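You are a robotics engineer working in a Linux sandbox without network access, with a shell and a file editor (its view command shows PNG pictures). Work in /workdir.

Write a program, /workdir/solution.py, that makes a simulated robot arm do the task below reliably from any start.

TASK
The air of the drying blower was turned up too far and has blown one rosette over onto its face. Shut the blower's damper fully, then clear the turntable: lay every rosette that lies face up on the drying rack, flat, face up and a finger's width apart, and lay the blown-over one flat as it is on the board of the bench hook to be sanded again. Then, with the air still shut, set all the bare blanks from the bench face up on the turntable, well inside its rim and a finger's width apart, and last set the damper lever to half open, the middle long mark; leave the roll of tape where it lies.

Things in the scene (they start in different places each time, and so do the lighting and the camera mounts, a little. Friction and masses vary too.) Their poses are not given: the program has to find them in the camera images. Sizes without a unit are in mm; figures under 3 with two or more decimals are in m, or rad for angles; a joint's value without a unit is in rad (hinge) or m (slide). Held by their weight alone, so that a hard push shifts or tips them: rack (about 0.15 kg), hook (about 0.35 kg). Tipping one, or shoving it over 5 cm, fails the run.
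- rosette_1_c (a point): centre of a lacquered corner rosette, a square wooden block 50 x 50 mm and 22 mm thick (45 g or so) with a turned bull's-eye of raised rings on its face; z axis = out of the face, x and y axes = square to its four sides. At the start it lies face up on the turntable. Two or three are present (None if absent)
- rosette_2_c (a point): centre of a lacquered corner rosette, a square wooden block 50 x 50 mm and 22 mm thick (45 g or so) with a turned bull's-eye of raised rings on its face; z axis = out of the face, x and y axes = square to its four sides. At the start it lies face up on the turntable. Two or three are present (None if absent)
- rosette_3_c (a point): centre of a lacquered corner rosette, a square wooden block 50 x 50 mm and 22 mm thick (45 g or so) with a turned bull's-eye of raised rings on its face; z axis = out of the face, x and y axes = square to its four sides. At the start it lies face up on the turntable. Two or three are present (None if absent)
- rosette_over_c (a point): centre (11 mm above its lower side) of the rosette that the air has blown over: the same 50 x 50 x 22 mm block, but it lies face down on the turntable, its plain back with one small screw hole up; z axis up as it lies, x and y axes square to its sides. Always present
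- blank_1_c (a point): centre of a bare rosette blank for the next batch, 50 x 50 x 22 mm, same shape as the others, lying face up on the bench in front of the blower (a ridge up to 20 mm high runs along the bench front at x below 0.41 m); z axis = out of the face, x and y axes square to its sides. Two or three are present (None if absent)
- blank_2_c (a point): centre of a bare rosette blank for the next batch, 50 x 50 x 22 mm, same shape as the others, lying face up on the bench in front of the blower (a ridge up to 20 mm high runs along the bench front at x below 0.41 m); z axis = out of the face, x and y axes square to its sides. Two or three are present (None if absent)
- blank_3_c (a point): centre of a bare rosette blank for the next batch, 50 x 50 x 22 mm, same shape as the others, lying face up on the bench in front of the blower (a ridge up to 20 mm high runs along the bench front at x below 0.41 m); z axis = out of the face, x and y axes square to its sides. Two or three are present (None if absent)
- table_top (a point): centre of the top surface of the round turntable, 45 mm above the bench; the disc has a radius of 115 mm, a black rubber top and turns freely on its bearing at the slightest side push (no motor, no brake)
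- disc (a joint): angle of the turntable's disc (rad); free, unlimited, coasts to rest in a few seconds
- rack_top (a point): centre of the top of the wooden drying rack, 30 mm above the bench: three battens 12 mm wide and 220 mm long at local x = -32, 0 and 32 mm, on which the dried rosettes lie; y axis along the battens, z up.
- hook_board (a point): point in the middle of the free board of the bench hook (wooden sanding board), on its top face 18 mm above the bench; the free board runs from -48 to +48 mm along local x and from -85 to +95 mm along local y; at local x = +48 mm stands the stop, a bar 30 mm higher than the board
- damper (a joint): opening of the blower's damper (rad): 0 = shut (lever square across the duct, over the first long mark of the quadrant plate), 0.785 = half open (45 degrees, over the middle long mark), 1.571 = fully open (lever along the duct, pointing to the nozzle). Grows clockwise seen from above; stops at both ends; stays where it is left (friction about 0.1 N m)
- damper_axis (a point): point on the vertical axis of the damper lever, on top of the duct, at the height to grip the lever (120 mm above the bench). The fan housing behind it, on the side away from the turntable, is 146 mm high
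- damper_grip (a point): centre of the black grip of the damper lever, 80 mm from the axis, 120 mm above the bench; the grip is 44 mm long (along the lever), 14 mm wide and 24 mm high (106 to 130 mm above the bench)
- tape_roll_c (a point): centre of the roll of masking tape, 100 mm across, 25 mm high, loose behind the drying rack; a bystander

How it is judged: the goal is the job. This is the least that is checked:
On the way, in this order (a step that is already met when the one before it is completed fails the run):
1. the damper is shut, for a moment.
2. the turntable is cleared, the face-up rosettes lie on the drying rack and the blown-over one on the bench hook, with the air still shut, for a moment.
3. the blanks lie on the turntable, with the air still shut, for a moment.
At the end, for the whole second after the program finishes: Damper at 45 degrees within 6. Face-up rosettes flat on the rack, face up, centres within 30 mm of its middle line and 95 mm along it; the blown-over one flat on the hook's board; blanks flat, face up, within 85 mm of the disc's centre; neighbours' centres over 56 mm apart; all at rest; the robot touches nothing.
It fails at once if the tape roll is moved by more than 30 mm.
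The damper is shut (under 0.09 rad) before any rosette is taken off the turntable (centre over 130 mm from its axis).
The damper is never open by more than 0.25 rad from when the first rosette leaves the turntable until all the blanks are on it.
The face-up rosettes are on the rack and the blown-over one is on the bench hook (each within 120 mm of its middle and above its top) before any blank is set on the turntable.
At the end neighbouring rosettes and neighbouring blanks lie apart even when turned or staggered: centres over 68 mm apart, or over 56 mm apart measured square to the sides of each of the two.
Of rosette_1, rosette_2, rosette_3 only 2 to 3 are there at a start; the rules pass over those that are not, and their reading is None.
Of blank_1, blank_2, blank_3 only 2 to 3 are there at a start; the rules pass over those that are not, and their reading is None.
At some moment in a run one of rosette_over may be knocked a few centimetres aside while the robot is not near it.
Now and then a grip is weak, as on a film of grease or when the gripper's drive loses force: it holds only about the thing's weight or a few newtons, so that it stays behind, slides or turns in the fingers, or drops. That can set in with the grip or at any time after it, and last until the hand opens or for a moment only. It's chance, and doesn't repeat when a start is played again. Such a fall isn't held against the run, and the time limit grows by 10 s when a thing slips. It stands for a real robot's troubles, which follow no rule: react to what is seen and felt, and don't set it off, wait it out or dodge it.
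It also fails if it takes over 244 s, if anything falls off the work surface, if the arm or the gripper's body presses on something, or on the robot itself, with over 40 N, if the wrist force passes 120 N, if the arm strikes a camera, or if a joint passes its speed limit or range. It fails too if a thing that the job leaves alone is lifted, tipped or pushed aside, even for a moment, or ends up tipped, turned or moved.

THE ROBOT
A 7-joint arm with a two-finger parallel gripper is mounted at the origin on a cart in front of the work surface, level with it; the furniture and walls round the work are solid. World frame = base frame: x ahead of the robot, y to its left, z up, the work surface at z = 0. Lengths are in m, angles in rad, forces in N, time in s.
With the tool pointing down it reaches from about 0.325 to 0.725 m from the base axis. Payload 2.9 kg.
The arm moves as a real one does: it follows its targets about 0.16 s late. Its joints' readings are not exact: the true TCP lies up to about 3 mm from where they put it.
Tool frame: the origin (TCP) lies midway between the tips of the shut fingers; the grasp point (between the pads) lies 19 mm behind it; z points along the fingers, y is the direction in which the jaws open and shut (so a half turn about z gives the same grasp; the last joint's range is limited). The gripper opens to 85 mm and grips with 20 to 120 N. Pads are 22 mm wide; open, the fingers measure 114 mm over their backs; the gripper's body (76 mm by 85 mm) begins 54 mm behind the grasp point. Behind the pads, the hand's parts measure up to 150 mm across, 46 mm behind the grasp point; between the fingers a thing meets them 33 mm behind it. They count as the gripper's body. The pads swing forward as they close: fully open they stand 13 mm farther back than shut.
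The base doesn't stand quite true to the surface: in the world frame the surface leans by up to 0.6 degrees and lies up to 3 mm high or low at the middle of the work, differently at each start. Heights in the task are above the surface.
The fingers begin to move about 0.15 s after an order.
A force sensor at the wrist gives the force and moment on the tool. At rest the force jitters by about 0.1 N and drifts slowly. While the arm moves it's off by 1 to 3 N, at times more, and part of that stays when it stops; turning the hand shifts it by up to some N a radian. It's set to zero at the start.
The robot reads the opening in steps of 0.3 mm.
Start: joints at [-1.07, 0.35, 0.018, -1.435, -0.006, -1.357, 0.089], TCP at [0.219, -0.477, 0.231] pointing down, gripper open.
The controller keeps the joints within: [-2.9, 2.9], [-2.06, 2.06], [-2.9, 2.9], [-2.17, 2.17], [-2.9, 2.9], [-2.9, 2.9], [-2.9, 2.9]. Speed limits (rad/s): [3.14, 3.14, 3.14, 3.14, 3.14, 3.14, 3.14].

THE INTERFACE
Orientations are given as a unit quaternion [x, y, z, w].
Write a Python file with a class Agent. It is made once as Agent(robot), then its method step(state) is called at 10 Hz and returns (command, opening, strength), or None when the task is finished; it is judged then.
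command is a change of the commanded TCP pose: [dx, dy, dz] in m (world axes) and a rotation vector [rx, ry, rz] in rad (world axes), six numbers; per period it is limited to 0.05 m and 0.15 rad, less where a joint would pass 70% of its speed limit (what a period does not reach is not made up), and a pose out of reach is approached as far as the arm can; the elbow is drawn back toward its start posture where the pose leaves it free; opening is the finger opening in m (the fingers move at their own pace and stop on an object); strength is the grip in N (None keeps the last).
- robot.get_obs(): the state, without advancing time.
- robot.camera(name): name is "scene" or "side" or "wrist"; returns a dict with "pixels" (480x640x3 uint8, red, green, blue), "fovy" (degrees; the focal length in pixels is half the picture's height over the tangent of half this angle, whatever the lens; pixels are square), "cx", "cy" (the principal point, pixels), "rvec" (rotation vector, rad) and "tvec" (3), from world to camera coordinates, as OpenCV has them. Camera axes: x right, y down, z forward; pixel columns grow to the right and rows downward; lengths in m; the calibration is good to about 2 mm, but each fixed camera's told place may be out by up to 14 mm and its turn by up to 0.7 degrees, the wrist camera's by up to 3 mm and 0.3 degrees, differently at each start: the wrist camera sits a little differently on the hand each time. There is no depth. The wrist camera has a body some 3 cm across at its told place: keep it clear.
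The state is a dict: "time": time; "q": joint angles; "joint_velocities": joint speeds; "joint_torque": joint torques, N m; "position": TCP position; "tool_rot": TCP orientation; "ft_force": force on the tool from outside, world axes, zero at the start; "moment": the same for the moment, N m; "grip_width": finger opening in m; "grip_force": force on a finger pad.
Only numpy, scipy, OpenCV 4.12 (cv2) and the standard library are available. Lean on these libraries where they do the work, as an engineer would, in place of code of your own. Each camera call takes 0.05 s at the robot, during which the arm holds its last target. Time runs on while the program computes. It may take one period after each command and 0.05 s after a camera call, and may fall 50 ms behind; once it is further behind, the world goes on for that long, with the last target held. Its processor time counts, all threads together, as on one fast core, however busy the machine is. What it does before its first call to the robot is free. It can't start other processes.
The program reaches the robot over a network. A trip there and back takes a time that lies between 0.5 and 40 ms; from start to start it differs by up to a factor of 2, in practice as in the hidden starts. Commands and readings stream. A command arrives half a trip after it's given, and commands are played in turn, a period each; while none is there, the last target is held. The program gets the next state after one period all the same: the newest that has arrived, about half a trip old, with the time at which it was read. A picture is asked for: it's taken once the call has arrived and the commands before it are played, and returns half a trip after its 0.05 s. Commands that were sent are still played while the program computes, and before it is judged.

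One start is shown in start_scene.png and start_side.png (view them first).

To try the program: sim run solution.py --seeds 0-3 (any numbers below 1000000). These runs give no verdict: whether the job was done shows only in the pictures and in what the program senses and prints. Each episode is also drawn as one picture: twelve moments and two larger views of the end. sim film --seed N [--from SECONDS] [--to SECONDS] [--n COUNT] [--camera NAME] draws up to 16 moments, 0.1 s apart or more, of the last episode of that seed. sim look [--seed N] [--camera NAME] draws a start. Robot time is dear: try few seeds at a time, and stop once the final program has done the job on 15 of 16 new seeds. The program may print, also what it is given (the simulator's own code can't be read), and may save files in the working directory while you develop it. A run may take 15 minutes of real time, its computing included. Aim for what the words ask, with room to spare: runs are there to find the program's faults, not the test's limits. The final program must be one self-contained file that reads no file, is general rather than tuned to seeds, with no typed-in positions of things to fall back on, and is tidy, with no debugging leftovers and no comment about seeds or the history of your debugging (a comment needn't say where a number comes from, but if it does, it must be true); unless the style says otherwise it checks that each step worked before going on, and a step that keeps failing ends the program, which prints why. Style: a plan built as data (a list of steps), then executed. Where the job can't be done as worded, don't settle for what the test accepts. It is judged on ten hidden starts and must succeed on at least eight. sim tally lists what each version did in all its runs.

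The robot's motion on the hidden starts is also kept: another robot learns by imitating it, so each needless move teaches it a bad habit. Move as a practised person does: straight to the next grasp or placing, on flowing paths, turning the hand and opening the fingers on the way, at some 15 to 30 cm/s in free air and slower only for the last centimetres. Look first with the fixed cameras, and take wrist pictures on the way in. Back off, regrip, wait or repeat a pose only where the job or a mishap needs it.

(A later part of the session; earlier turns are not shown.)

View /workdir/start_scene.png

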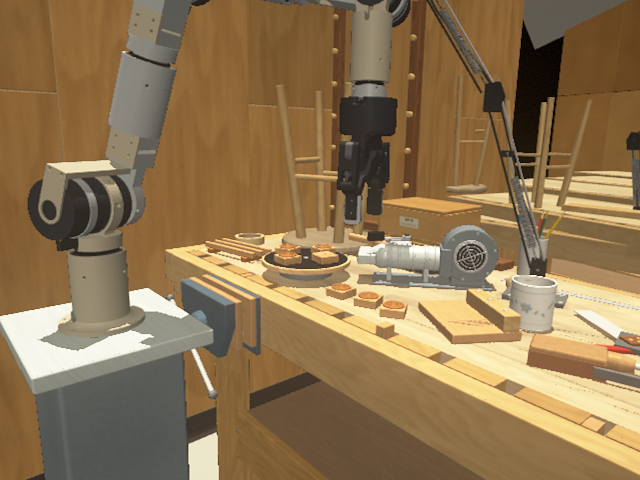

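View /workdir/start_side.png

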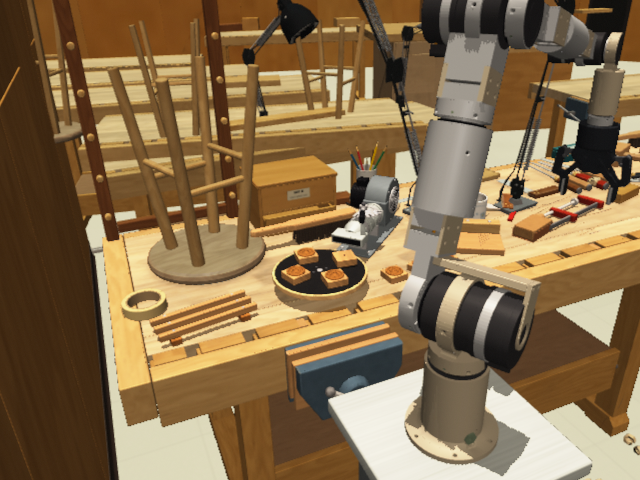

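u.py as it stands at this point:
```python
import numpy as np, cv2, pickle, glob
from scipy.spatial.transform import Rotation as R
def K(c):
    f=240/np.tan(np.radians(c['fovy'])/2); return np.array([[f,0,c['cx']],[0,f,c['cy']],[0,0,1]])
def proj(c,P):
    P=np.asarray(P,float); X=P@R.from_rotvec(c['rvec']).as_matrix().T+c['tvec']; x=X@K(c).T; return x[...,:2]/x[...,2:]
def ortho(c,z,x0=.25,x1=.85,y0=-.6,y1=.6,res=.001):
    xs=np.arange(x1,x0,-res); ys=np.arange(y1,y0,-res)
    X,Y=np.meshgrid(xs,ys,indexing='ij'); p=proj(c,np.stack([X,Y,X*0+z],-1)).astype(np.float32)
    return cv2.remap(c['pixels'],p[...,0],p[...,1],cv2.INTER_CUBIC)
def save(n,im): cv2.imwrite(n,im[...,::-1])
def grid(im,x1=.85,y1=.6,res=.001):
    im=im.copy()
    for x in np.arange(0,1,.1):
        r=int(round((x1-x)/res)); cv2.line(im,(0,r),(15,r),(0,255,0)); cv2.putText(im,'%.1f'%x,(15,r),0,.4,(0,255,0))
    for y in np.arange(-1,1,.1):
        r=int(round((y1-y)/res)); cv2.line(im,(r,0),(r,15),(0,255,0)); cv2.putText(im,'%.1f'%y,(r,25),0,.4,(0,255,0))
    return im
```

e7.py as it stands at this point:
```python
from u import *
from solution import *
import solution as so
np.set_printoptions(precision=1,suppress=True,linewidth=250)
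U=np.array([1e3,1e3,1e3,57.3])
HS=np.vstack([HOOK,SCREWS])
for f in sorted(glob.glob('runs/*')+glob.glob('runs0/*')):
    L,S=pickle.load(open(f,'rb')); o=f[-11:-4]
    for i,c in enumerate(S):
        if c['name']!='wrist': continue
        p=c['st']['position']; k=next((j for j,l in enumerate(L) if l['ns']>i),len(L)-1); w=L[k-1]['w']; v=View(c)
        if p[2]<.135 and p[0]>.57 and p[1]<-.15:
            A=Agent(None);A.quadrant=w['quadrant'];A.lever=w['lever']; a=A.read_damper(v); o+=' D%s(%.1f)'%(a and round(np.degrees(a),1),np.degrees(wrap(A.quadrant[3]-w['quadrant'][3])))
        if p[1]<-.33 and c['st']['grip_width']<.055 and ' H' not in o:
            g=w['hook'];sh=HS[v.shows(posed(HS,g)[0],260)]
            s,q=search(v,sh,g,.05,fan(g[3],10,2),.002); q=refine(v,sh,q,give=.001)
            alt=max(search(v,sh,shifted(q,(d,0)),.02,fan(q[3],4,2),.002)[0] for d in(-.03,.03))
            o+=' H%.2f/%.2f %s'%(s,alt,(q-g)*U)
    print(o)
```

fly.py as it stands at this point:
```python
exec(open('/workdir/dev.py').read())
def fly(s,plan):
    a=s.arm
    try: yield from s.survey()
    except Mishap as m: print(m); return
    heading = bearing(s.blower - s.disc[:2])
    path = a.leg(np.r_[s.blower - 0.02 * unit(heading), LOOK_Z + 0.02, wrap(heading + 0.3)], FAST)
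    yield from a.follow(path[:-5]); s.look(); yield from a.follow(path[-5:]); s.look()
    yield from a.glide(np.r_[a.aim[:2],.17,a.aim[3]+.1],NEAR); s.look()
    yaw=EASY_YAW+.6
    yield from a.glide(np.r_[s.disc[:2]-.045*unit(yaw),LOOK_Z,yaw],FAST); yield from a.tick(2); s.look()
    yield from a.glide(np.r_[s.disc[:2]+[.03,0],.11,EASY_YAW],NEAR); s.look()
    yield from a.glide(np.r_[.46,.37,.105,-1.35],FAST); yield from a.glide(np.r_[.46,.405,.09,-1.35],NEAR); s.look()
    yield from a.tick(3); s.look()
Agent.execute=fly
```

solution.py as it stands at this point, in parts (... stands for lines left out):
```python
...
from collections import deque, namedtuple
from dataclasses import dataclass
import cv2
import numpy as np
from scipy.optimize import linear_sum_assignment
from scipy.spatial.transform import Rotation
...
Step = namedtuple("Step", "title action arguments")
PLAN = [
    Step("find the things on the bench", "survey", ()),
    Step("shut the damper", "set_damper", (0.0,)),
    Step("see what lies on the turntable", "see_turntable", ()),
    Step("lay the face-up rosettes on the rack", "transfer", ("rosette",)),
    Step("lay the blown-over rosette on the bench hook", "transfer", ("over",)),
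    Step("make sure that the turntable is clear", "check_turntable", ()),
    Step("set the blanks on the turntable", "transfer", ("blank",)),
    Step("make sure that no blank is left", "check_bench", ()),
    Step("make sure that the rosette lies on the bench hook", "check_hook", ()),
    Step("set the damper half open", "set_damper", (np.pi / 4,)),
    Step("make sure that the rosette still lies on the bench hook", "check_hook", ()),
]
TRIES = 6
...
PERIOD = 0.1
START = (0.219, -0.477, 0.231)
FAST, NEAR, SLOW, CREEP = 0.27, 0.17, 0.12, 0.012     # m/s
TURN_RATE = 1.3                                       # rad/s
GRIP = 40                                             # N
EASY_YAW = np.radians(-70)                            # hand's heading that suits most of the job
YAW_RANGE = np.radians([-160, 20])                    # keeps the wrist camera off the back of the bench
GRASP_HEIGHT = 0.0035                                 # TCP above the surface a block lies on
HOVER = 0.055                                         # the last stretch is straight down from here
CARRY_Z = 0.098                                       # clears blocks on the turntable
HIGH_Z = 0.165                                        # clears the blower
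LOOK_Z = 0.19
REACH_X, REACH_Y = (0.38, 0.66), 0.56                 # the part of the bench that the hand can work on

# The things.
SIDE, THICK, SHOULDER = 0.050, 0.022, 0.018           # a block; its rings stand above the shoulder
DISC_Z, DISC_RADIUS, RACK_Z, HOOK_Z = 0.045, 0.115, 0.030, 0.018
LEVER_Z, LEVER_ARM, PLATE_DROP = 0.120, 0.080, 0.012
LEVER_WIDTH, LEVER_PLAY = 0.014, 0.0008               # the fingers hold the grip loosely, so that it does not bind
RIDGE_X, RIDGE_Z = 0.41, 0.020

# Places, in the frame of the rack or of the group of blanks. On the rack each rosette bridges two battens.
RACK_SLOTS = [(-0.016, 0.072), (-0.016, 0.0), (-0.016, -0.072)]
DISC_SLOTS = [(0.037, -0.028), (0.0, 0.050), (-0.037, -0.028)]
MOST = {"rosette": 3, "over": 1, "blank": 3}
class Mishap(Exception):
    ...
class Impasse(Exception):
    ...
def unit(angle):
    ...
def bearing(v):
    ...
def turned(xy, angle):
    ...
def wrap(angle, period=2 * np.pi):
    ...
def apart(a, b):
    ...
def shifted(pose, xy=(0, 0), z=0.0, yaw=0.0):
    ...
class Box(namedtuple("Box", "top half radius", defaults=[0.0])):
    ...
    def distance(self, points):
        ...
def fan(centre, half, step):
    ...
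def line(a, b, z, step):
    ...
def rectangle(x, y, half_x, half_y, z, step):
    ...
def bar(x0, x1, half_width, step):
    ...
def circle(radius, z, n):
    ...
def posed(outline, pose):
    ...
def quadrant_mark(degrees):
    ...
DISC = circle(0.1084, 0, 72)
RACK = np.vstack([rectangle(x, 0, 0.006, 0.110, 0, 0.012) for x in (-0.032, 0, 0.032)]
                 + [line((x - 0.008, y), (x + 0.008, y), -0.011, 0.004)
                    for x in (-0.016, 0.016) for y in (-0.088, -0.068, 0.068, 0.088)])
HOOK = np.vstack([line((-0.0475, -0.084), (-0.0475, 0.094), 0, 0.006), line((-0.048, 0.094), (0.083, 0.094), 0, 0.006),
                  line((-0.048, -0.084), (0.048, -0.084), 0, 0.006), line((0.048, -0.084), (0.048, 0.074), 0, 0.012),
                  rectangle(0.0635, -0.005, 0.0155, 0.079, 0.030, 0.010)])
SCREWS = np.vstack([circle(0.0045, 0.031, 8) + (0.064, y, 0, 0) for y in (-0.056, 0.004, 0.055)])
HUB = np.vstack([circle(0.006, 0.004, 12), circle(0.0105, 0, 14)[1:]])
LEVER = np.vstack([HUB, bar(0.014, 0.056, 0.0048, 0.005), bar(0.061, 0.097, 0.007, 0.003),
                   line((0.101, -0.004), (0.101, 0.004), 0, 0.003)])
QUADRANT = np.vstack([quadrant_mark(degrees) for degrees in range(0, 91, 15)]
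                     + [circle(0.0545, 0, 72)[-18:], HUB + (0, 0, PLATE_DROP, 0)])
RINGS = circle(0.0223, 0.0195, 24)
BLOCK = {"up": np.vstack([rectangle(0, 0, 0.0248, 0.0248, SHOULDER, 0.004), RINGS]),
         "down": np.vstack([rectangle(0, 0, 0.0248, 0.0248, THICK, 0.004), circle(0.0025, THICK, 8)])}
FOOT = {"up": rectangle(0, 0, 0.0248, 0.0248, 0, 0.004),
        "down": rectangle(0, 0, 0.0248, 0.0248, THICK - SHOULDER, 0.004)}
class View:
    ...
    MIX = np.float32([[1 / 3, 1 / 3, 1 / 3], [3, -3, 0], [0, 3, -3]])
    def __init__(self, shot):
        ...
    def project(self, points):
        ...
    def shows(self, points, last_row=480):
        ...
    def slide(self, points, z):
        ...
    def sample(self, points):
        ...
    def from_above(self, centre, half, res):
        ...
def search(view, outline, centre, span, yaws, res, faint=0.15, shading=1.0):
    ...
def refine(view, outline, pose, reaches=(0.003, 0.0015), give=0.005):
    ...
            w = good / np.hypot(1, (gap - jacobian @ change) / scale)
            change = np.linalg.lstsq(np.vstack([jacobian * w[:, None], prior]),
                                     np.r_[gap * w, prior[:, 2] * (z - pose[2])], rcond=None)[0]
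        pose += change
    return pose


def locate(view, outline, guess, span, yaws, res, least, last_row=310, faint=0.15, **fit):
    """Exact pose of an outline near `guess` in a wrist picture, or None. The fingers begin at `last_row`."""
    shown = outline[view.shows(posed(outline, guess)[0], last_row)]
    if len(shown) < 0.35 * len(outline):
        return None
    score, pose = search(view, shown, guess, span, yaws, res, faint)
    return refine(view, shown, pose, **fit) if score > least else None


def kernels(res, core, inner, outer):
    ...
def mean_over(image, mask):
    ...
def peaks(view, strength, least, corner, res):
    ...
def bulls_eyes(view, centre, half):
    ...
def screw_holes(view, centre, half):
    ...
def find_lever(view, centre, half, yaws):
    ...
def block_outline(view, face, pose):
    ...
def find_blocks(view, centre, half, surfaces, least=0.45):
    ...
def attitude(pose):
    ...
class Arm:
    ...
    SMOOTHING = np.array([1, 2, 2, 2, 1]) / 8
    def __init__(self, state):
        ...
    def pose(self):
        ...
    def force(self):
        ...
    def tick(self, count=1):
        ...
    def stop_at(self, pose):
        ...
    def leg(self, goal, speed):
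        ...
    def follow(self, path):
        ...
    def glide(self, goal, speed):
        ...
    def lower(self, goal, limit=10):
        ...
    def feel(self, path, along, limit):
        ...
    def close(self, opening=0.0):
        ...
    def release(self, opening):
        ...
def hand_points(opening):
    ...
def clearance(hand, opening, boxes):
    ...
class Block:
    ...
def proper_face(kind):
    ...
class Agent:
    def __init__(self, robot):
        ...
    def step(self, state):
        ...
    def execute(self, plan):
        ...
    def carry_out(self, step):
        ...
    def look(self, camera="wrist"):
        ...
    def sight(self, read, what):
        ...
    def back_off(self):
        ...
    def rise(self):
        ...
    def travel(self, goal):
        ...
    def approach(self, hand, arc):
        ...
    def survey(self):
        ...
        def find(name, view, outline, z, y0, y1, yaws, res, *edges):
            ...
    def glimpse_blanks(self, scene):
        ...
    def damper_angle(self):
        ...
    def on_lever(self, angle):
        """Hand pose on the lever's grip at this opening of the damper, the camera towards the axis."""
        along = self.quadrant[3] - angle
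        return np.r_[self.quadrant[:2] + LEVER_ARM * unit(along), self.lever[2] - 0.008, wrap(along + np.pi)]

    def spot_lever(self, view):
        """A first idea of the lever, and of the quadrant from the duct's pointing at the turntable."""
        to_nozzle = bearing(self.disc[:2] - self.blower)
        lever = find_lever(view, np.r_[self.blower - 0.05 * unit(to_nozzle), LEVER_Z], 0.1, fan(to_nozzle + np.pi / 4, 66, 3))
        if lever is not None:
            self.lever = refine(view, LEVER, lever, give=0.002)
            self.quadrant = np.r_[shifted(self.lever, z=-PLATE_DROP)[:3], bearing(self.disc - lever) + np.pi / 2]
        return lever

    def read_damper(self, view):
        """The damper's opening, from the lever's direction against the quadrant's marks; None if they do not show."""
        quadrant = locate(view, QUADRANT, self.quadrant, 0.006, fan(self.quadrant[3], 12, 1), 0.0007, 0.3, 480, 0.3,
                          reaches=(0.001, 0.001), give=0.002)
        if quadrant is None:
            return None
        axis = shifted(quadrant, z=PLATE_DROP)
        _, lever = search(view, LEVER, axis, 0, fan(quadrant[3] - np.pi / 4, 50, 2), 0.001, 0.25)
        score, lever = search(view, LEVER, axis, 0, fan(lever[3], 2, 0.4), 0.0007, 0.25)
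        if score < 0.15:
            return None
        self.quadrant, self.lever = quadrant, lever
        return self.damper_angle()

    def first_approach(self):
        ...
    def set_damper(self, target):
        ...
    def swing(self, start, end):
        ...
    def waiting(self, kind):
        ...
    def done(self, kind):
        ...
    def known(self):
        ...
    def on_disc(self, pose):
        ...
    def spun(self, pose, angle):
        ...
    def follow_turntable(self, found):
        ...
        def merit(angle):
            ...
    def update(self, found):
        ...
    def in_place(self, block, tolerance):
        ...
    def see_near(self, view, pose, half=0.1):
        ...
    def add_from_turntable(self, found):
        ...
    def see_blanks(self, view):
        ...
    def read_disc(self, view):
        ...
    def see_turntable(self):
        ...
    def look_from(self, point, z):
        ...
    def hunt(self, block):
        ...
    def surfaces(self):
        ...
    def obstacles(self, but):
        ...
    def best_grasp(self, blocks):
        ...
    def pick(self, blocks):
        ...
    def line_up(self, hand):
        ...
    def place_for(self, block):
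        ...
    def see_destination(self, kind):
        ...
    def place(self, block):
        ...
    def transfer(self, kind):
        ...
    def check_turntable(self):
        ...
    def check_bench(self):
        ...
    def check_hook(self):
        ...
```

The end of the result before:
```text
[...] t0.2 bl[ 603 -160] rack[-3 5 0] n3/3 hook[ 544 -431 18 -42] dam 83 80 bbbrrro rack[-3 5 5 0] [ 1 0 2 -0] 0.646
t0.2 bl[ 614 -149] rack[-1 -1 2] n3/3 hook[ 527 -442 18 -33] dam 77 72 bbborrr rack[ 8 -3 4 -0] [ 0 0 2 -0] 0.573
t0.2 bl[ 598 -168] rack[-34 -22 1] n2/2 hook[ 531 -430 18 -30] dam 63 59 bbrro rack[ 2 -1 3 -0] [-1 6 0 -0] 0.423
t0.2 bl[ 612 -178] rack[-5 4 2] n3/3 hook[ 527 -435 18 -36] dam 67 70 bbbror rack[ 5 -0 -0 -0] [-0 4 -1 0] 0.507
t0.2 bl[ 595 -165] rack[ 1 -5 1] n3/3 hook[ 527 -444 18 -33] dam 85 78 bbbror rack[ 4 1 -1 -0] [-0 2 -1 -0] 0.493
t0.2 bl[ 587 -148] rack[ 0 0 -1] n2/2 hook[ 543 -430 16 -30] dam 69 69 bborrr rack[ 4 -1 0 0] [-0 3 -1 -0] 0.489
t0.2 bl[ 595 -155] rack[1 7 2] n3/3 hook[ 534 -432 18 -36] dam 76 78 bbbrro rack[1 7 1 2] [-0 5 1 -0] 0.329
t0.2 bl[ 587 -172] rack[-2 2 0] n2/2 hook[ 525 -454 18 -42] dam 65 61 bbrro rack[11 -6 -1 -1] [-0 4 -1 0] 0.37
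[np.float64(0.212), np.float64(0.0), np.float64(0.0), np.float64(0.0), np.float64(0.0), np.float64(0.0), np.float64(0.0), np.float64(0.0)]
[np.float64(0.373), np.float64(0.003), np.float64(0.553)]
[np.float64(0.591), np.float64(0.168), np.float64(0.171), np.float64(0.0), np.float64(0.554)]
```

```bash
cd /workdir; python3 - <<'E'
exec(open('ed.py').read())
rep("self.quadrant, 0.006, fan(self.quadrant[3], 12, 1), 0.0007, 0.3, 480, 0.3,\n                          reaches=(0.001, 0.001)","self.quadrant, 0.012, fan(self.quadrant[3], 10, 1), 0.0008, 0.27, 480, 0.3,\n                          reaches=(0.0012, 0.001)")
done()
E
sed -i "s/o+=' D%s(%.1f)'%(a and round(np.degrees(a),1),np.degrees(wrap(A.quadrant\[3\]-w\['quadrant'\]\[3\])))/o+=' D%s %s'%(a and round(np.degrees(a),1),(A.quadrant-w['quadrant'])*U)/" e7.py; python3 e7.py | sed 's/H0[^]]*]//';  OMP_NUM_THREADS=1 python3 e6.py | grep -o "dam [0-9]* [0-9a-z]*" | tr '\n' ' '
```

```text
2252747 D2.2 [ 1.3 -0.5 -1.4  2.5]  DNone [0. 0. 0. 0.] DNone [0. 0. 0. 0.] DNone [0. 0. 0. 0.] DNone [0. 0. 0. 0.]
2252996 D-0.2 [ 5.1  0.6 -3.5  0.2]  D44.6 [-1.  -1.2 -2.8  1. ]
2253347 D-0.2 [ 3.1  1.3 -2.5  0.1]  D41.8 [-1.8 -1.2 -2.6 -1.6] D44.2 [ 0.1  0.2 -2.8  0.7]
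2253525 D1.8 [ 5.4 -3.1 -0.2  0.3] D2.2 [ 1.2 -4.6  0.4 -5. ]  D42.6 [ 1.1 -0.5 -2.8 -1.5]
2254779 D0.2 [ 4.3  1.  -3.2  0.4]  D43.0 [ 1.3 -2.6 -1.6 -0.9]
2254787 D3.0 [ 3.2  1.4 -0.2  3. ] 
2254791 D3.0 [ 3.3  0.7 -1.   3. ] D3.0 [ 2.3  0.7 -0.8  2.1] D1.8 [ 1.  -3.8  0.3 -4.8]  D44.2 [ 2.4  0.4 -1.8  0.5]
2254929 D1.4 [ 2.  -1.8 -2.3  0.9]  D43.0 [ 1.3 -0.3 -2.  -1.1]
2240599 D0.6 [ 3.4 -4.  -4.   0.2]  D44.2 [-0.5  0.3 -0.8  0.6]
2243584 D3.0 [ 1.5 -0.4  0.   3.2] 
2243589 D3.0 [ 5.  -2.2 -1.6  2.4]
2243972 D-0.2 [ 2.1  0.7 -3.   0. ]  D44.6 [ 0.8 -2.  -3.6  0.6]
2244173 D0.6 [ 5.9  0.9 -3.1  0.9]  D43.0 [ 1.  -1.6 -2.1 -0.8]
dam 88 82 dam 56 63 dam 74 75 dam 54 56 dam 74 76 dam 60 61 dam 70 71 dam 83 81 dam 83 80 dam 77 72 dam 63 59 dam 67 70 dam 85 77 dam 69 69 dam 76 78 dam 65 61
```

```bash
cd /workdir; cat > t11.py <<'E'
from u import *
from solution import *
np.set_printoptions(precision=1,suppress=True,linewidth=250)
U=np.array([1e3,1e3,1e3,57.3]);b=[]
for f in ('runs/2254791','runs/2254787','runs0/2243584','runs/2253347'):
    L,S=pickle.load(open(f+'.pkl','rb'))
    for i in (4,5):
        c=S[i];v=View(c);g=next(l for l in L if l['ns']>4)['w']['quadrant'];o=[]
        for dz in (-.009,-.006,-.003,0,.003):
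            s,p=search(v,QUADRANT,shifted(g,z=dz),.01,fan(g[3],6,.5),.0006,.3);o.append((s,p))
        print(f,i,c['st']['position']*1e3,' '.join('%.2f/%.1f'%(s,p[3]*57.3) for s,p in o),g*U)
        p=refine(v,QUADRANT,max(o,key=lambda a:a[0])[1],(.001,.001));print('     ',p*U)
        gg=np.arange(-.065,.02,.000177);X,Y=np.meshgrid(-gg,gg);P=np.dstack([turned(np.dstack([X,Y]),p[3])+p[:2],X*0+p[2]])
        im=cv2.remap(c['pixels'],proj(c,P).astype(np.float32),None,cv2.INTER_CUBIC)
        for q in turned(v.slide(posed(QUADRANT,p)[0],p[2])[:,:2]-p[:2],-p[3]): cv2.circle(im,(int((.065-q[0])/.000177),int((q[1]+.065)/.000177)),1,(0,255,0),-1)
        b.append(im[:480,:480])
save('o.png',np.vstack([np.hstack(b[0::2]),np.hstack(b[1::2])]))
E
python3 t11.py
```

View /workdir/o.png

```text
runs/2254791 4 [ 556.4 -156.4  208. ] 0.56/218.4 0.54/218.9 0.50/218.4 0.42/218.4 0.35/219.4 [ 659.3 -168.5  107.7  218.9]
      [ 660.1 -167.5   98.4  218.8]
runs/2254791 5 [ 600.1 -218.7  117.8] 0.62/218.9 0.55/218.4 0.45/219.4 0.38/221.4 0.33/219.9 [ 659.3 -168.5  107.7  218.9]
      [ 660.6 -170.2   98.   218.9]
runs/2254787 4 [ 601.1 -170.2  207.4] 0.50/214.9 0.50/215.4 0.47/215.9 0.41/215.4 0.36/215.4 [ 681.9 -188.3  107.7  215.4]
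      [ 682.5 -187.4   98.3  215.3]
runs/2254787 5 [ 615.7 -242.9  118.1] 0.57/215.4 0.55/215.4 0.46/215.9 0.37/217.4 0.31/215.9 [ 681.9 -188.3  107.7  215.4]
      [ 683.3 -189.    99.6  215.2]
runs0/2243584 4 [ 594.3 -156.2  206.9] 0.53/216.0 0.54/215.5 0.50/215.5 0.44/215.0 0.36/215.0 [ 684.7 -186.9  107.8  215.5]
      [ 685.2 -186.7  100.4  215.4]
runs0/2243584 5 [ 619.7 -237.8  117.6] 0.57/215.5 0.52/215.0 0.42/215.5 0.37/218.5 0.31/217.5 [ 684.7 -186.9  107.8  215.5]
      [ 684.3 -189.7   99.1  215.5]
runs/2253347 4 [ 596.7 -149.2  203.3] 0.51/215.4 0.53/215.4 0.54/215.9 0.51/215.4 0.45/215.9 [ 680.8 -177.7  108.1  215.4]
      [ 681.2 -177.1  103.8  215.7]
runs/2253347 5 [ 616.  -227.7  118.2] 0.48/214.9 0.58/215.4 0.58/215.4 0.47/215.9 0.39/217.4 [ 680.8 -177.7  108.1  215.4]
      [ 683.8 -176.7  103.2  215.2]
```

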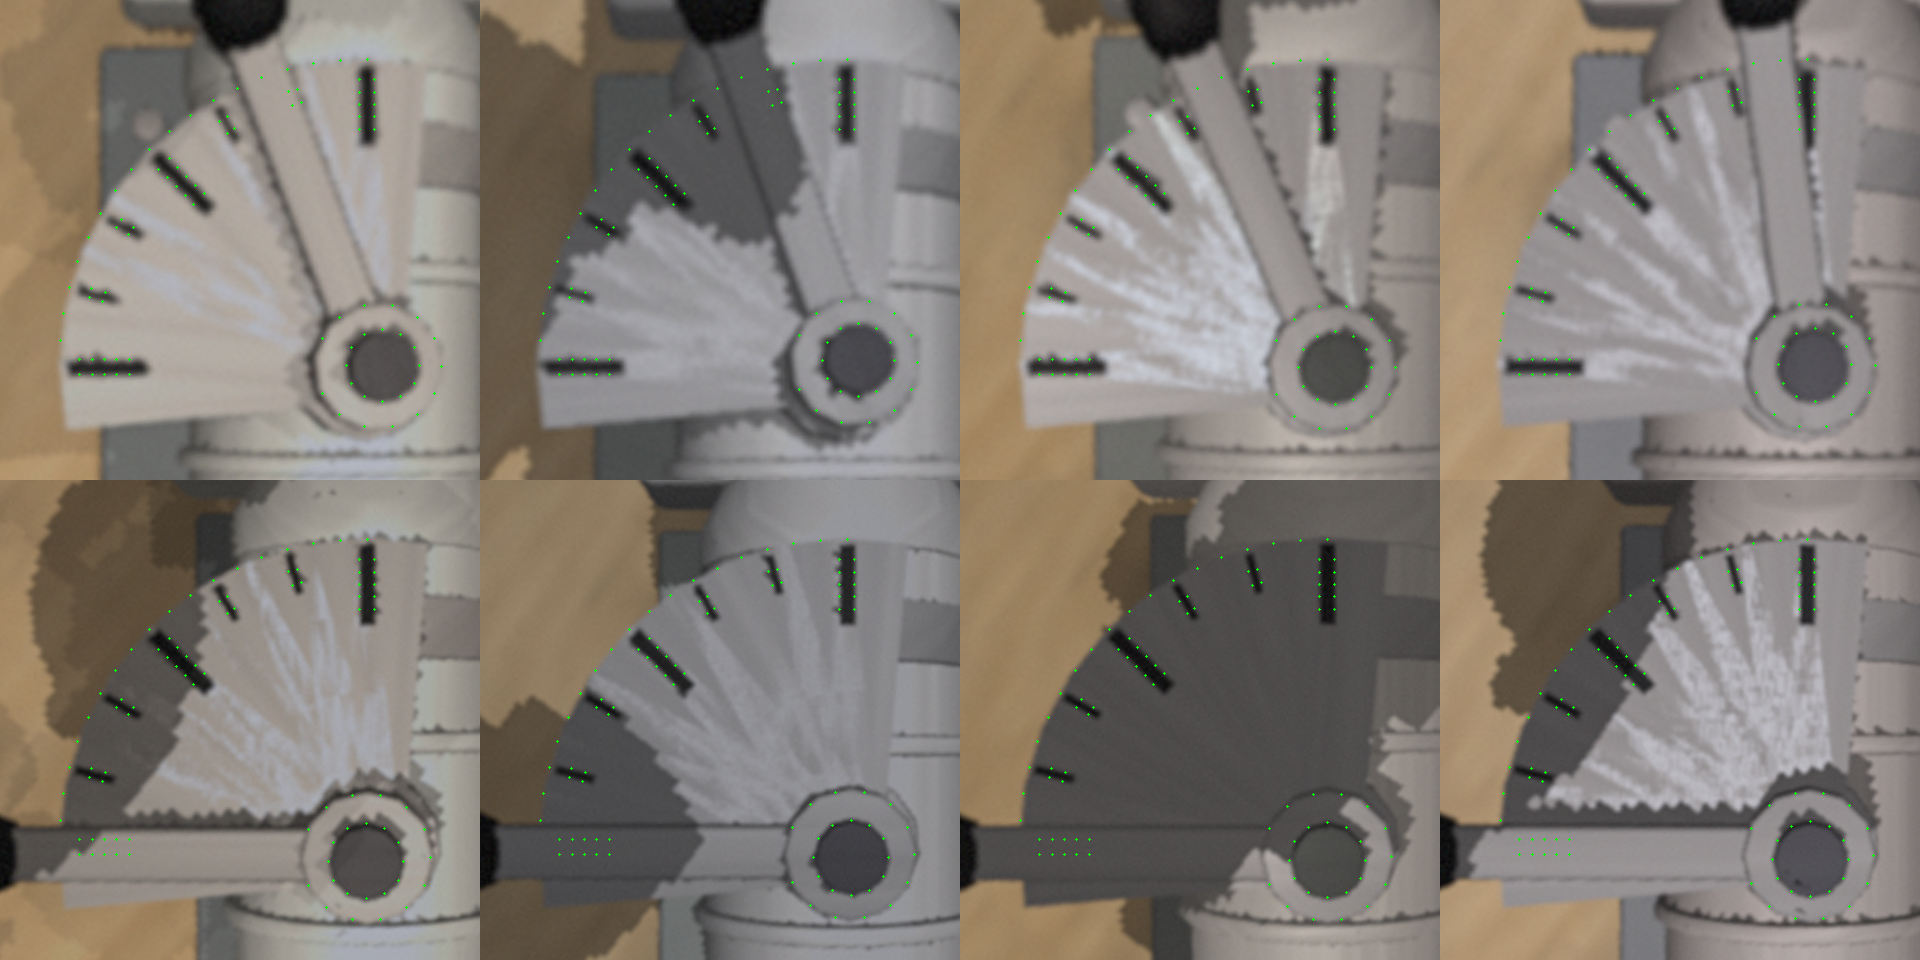

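```bash
cd /workdir; python3 - <<'E'
exec(open('ed.py').read())
rep("0.120, 0.080, 0.012","0.118, 0.080, 0.015")
rep("circle(0.006, 0.004, 12), circle(0.0105, 0, 14)","circle(0.006, 0.002, 12), circle(0.0105, -0.002, 14)")
rep("self.lever[2] - 0.008","self.lever[2] - 0.006")
between("        quadrant = locate(view, QUADRANT","        axis = shifted",'''        score, quadrant = max((search(view, QUADRANT, shifted(self.quadrant, z=z), 0.01, fan(self.quadrant[3], 10, 1),
                                      0.0008, 0.3) for z in (-0.004, 0, 0.004)), key=lambda fit: fit[0])
        if score < 0.3:
            return None
        quadrant = refine(view, QUADRANT, quadrant, (0.0012, 0.001), 0.003)
''')
rep("self.lever = refine(view, LEVER, lever, give=0.002)","self.lever = refine(view, LEVER, lever, give=0.0005)")
rep(", last_row=310, faint=0.15, **fit):",", last_row=310, faint=0.15, **fit):")
done()
E
sed -i "s/A.quadrant=w\['quadrant'\];/A.quadrant=np.r_[w['quadrant'][:2],.103,w['quadrant'][3]];/" e7.py; python3 e7.py | sed 's/H0[^]]*]//';  OMP_NUM_THREADS=1 python3 e6.py | grep -oE "(MISS )?dam [0-9]* [0-9a-z]*" | tr '\n' ' '
cat > inj.py <<'E'
exec(open('/workdir/dev.py').read())
Dev=Agent
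class Agent(Dev):
    """Test rig: lets each block fall once, somewhere along the carry."""
    def __init__(s,r):
        Dev.__init__(s,r); s.rng=np.random.default_rng(); s.dropped=set(); s.n=0; s.at=None; s.open=0
    def step(s,st):
        o=Dev.step(s,st)
        if o is None: return o
        if s.arm.holding:
            b=next((b for b in s.blocks if b.lost),None)
            if s.n==0: s.at=s.rng.integers(6,19) if id(b) not in s.dropped else -1
            s.n+=1
            if s.n==s.at: s.open=1; s.dropped.add(id(b)); print('   drop',b.kind,round(st['time'],1),st['position'])
        else: s.n=0
        if s.open>0: s.open-=1; o=(o[0],.056,o[2])
        return o
E
sed -i 's/^TRIES = 6/TRIES = 8/' solution.py; mv runs runs1; time sim run inj.py --seeds 10,37,40,41 2>&1 | grep -v drawn
```

```text
2252747 D-0.2 [-0.3 -2.3 -8.   0.2]  DNone [ 0.   0.  -4.3  0. ] DNone [ 0.   0.  -4.3  0. ] DNone [ 0.   0.  -4.3  0. ] DNone [ 0.   0.  -4.3  0. ]
2252996 D-0.2 [ 4.9  0.2 -6.6 -0.2]  D45.0 [-1.3 -1.6 -6.   1. ]
2253347 D0.2 [ 3.   1.1 -5.  -0.1]  D42.2 [-2.1 -1.5 -4.5 -1.7] D44.6 [-0.1 -0.1 -5.   0.6]
2253525 D-0.6 [  2.7  -3.5 -10.4  -0.1] D-0.6 [ -1.9  -5.5 -10.2  -5.9]  D44.2 [-1.2 -0.6 -9.8  0.2]
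2254779 D-0.2 [ 3.8  0.5 -6.7 -0.3]  D44.2 [-0.7 -3.2 -8.2  0.3]
2254787 D-0.2 [ 1.4 -0.8 -8.5 -0.2] 
2254791 D0.2 [ 1.4 -1.6 -9.4  0.2] D-0.2 [ 0.2 -1.4 -9.5 -0.7] D-0.2 [-1.6 -4.8 -9.3 -5. ]  D45.8 [ 0.6 -1.5 -9.5  0.8]
2254929 D-0.2 [ 0.8 -2.8 -8.6 -0.4]  D44.2 [-0.5 -0.7 -7.9  0.3]
2240599 D-0.2 [ 2.8 -4.7 -8.1 -0.5]  D44.6 [-0.8 -0.6 -7.9  0.5]
2243584 D-0.2 [-0.5 -2.7 -9.   0. ] 
2243589 D-0.2 [ 3.1 -3.6 -9.6 -0. ]
2243972 D-0.2 [ 2.1  0.3 -5.2 -0.2]  D45.0 [ 0.6 -2.1 -5.3  0.7]
2244173 D-0.2 [ 5.3  0.2 -7.3 -0.1]  D44.6 [-0.6 -1.8 -7.3  0.8]
dam 83 82 dam 56 62 dam 74 75 dam 54 55 dam 77 75 dam 59 61 dam 70 69 dam 83 81 dam 83 80 dam 76 72 dam 63 58 dam 69 69 dam 81 77 dam 69 69 dam 76 78 dam 65 60 seed 10: ran (35.63 s, 0.14 s of it while the program computed)
  peaks (forces smoothed over 0.04 s; joint_speed as a share of its limit): {'wrist_N': 18.13, 'joint_speed': 0.48}
  printed:
       drop rosette 13.0 [0.4531 0.1764 0.1028]
    13.4 s, lay the face-up rosettes on the rack: the block slipped out of the fingers
    16.3 s, lay the face-up rosettes on the rack: a block is lost
    19.3 s, lay the face-up rosettes on the rack: a block is lost
    22.2 s, lay the face-up rosettes on the rack: a block is lost
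    25.2 s, lay the face-up rosettes on the rack: a block is lost
    28.1 s, lay the face-up rosettes on the rack: a block is lost
    31.1 s, lay the face-up rosettes on the rack: a block is lost
    34.0 s, lay the face-up rosettes on the rack: a block is lost
    Stopped: could not lay the face-up rosettes on the rack: it failed 8 times.
    /workdir/runs/2262924.pkl damper -0.2
seed 37: ran (35.56 s, 0.23 s of it while the program computed)
  peaks (forces smoothed over 0.04 s; joint_speed as a share of its limit): {'wrist_N': 18.75, 'joint_speed': 0.46}
  printed:
       drop rosette 12.8 [0.4804 0.133  0.0959]
    13.2 s, lay the face-up rosettes on the rack: the block slipped out of the fingers
    16.3 s, lay the face-up rosettes on the rack: a block is lost
    19.2 s, lay the face-up rosettes on the rack: a block is lost
    22.2 s, lay the face-up rosettes on the rack: a block is lost
    25.1 s, lay the face-up rosettes on the rack: a block is lost
    28.1 s, lay the face-up rosettes on the rack: a block is lost
    31.0 s, lay the face-up rosettes on the rack: a block is lost
    33.9 s, lay the face-up rosettes on the rack: a block is lost
    Stopped: could not lay the face-up rosettes on the rack: it failed 8 times.
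    /workdir/runs/2262955.pkl damper -0.2
seed 40: ran (65.18 s, 0.2 s of it while the program computed)
  peaks (forces smoothed over 0.04 s; joint_speed as a share of its limit): {'wrist_N': 14.01, 'joint_speed': 0.49}
  printed:
       drop rosette 12.4 [0.4762 0.0753 0.0781]
    12.8 s, lay the face-up rosettes on the rack: the block slipped out of the fingers
       drop rosette 25.2 [0.5192 0.1968 0.101 ]
    25.6 s, lay the face-up rosettes on the rack: the block slipped out of the fingers
    29.7 s, lay the face-up rosettes on the rack: the block slipped out of the fingers
    37.1 s, lay the face-up rosettes on the rack: the block is not to be seen
       drop over 49.1 [ 0.5024 -0.1137  0.0999]
    49.5 s, lay the blown-over rosette on the bench hook: the block slipped out of the fingers
       drop blank 62.1 [ 0.4879 -0.2597  0.1027]
    62.5 s, set the blanks on the turntable: the block slipped out of the fingers
    Stopped: could not set the blanks on the turntable: a block has fallen on its other side, and this program cannot turn it back.
    /workdir/runs/2264254.pkl damper -0.2
seed 41: ran (27.12 s, 0.23 s of it while the program computed)
  peaks (forces smoothed over 0.04 s; joint_speed as a share of its limit): {'wrist_N': 12.22, 'joint_speed': 0.5}
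  printed:
       drop rosette 13.3 [0.4987 0.2712 0.1088]
    13.7 s, lay the face-up rosettes on the rack: the block slipped out of the fingers
       drop rosette 24.1 [0.445  0.0582 0.0987]
    24.5 s, lay the face-up rosettes on the rack: the block slipped out of the fingers
    Stopped: could not lay the face-up rosettes on the rack: a block has fallen on its other side, and this program cannot turn it back.
    /workdir/runs/2262841.pkl damper 0.2
4 run

real	3m55.578s
user	0m0.022s
sys	0m0.018s
```

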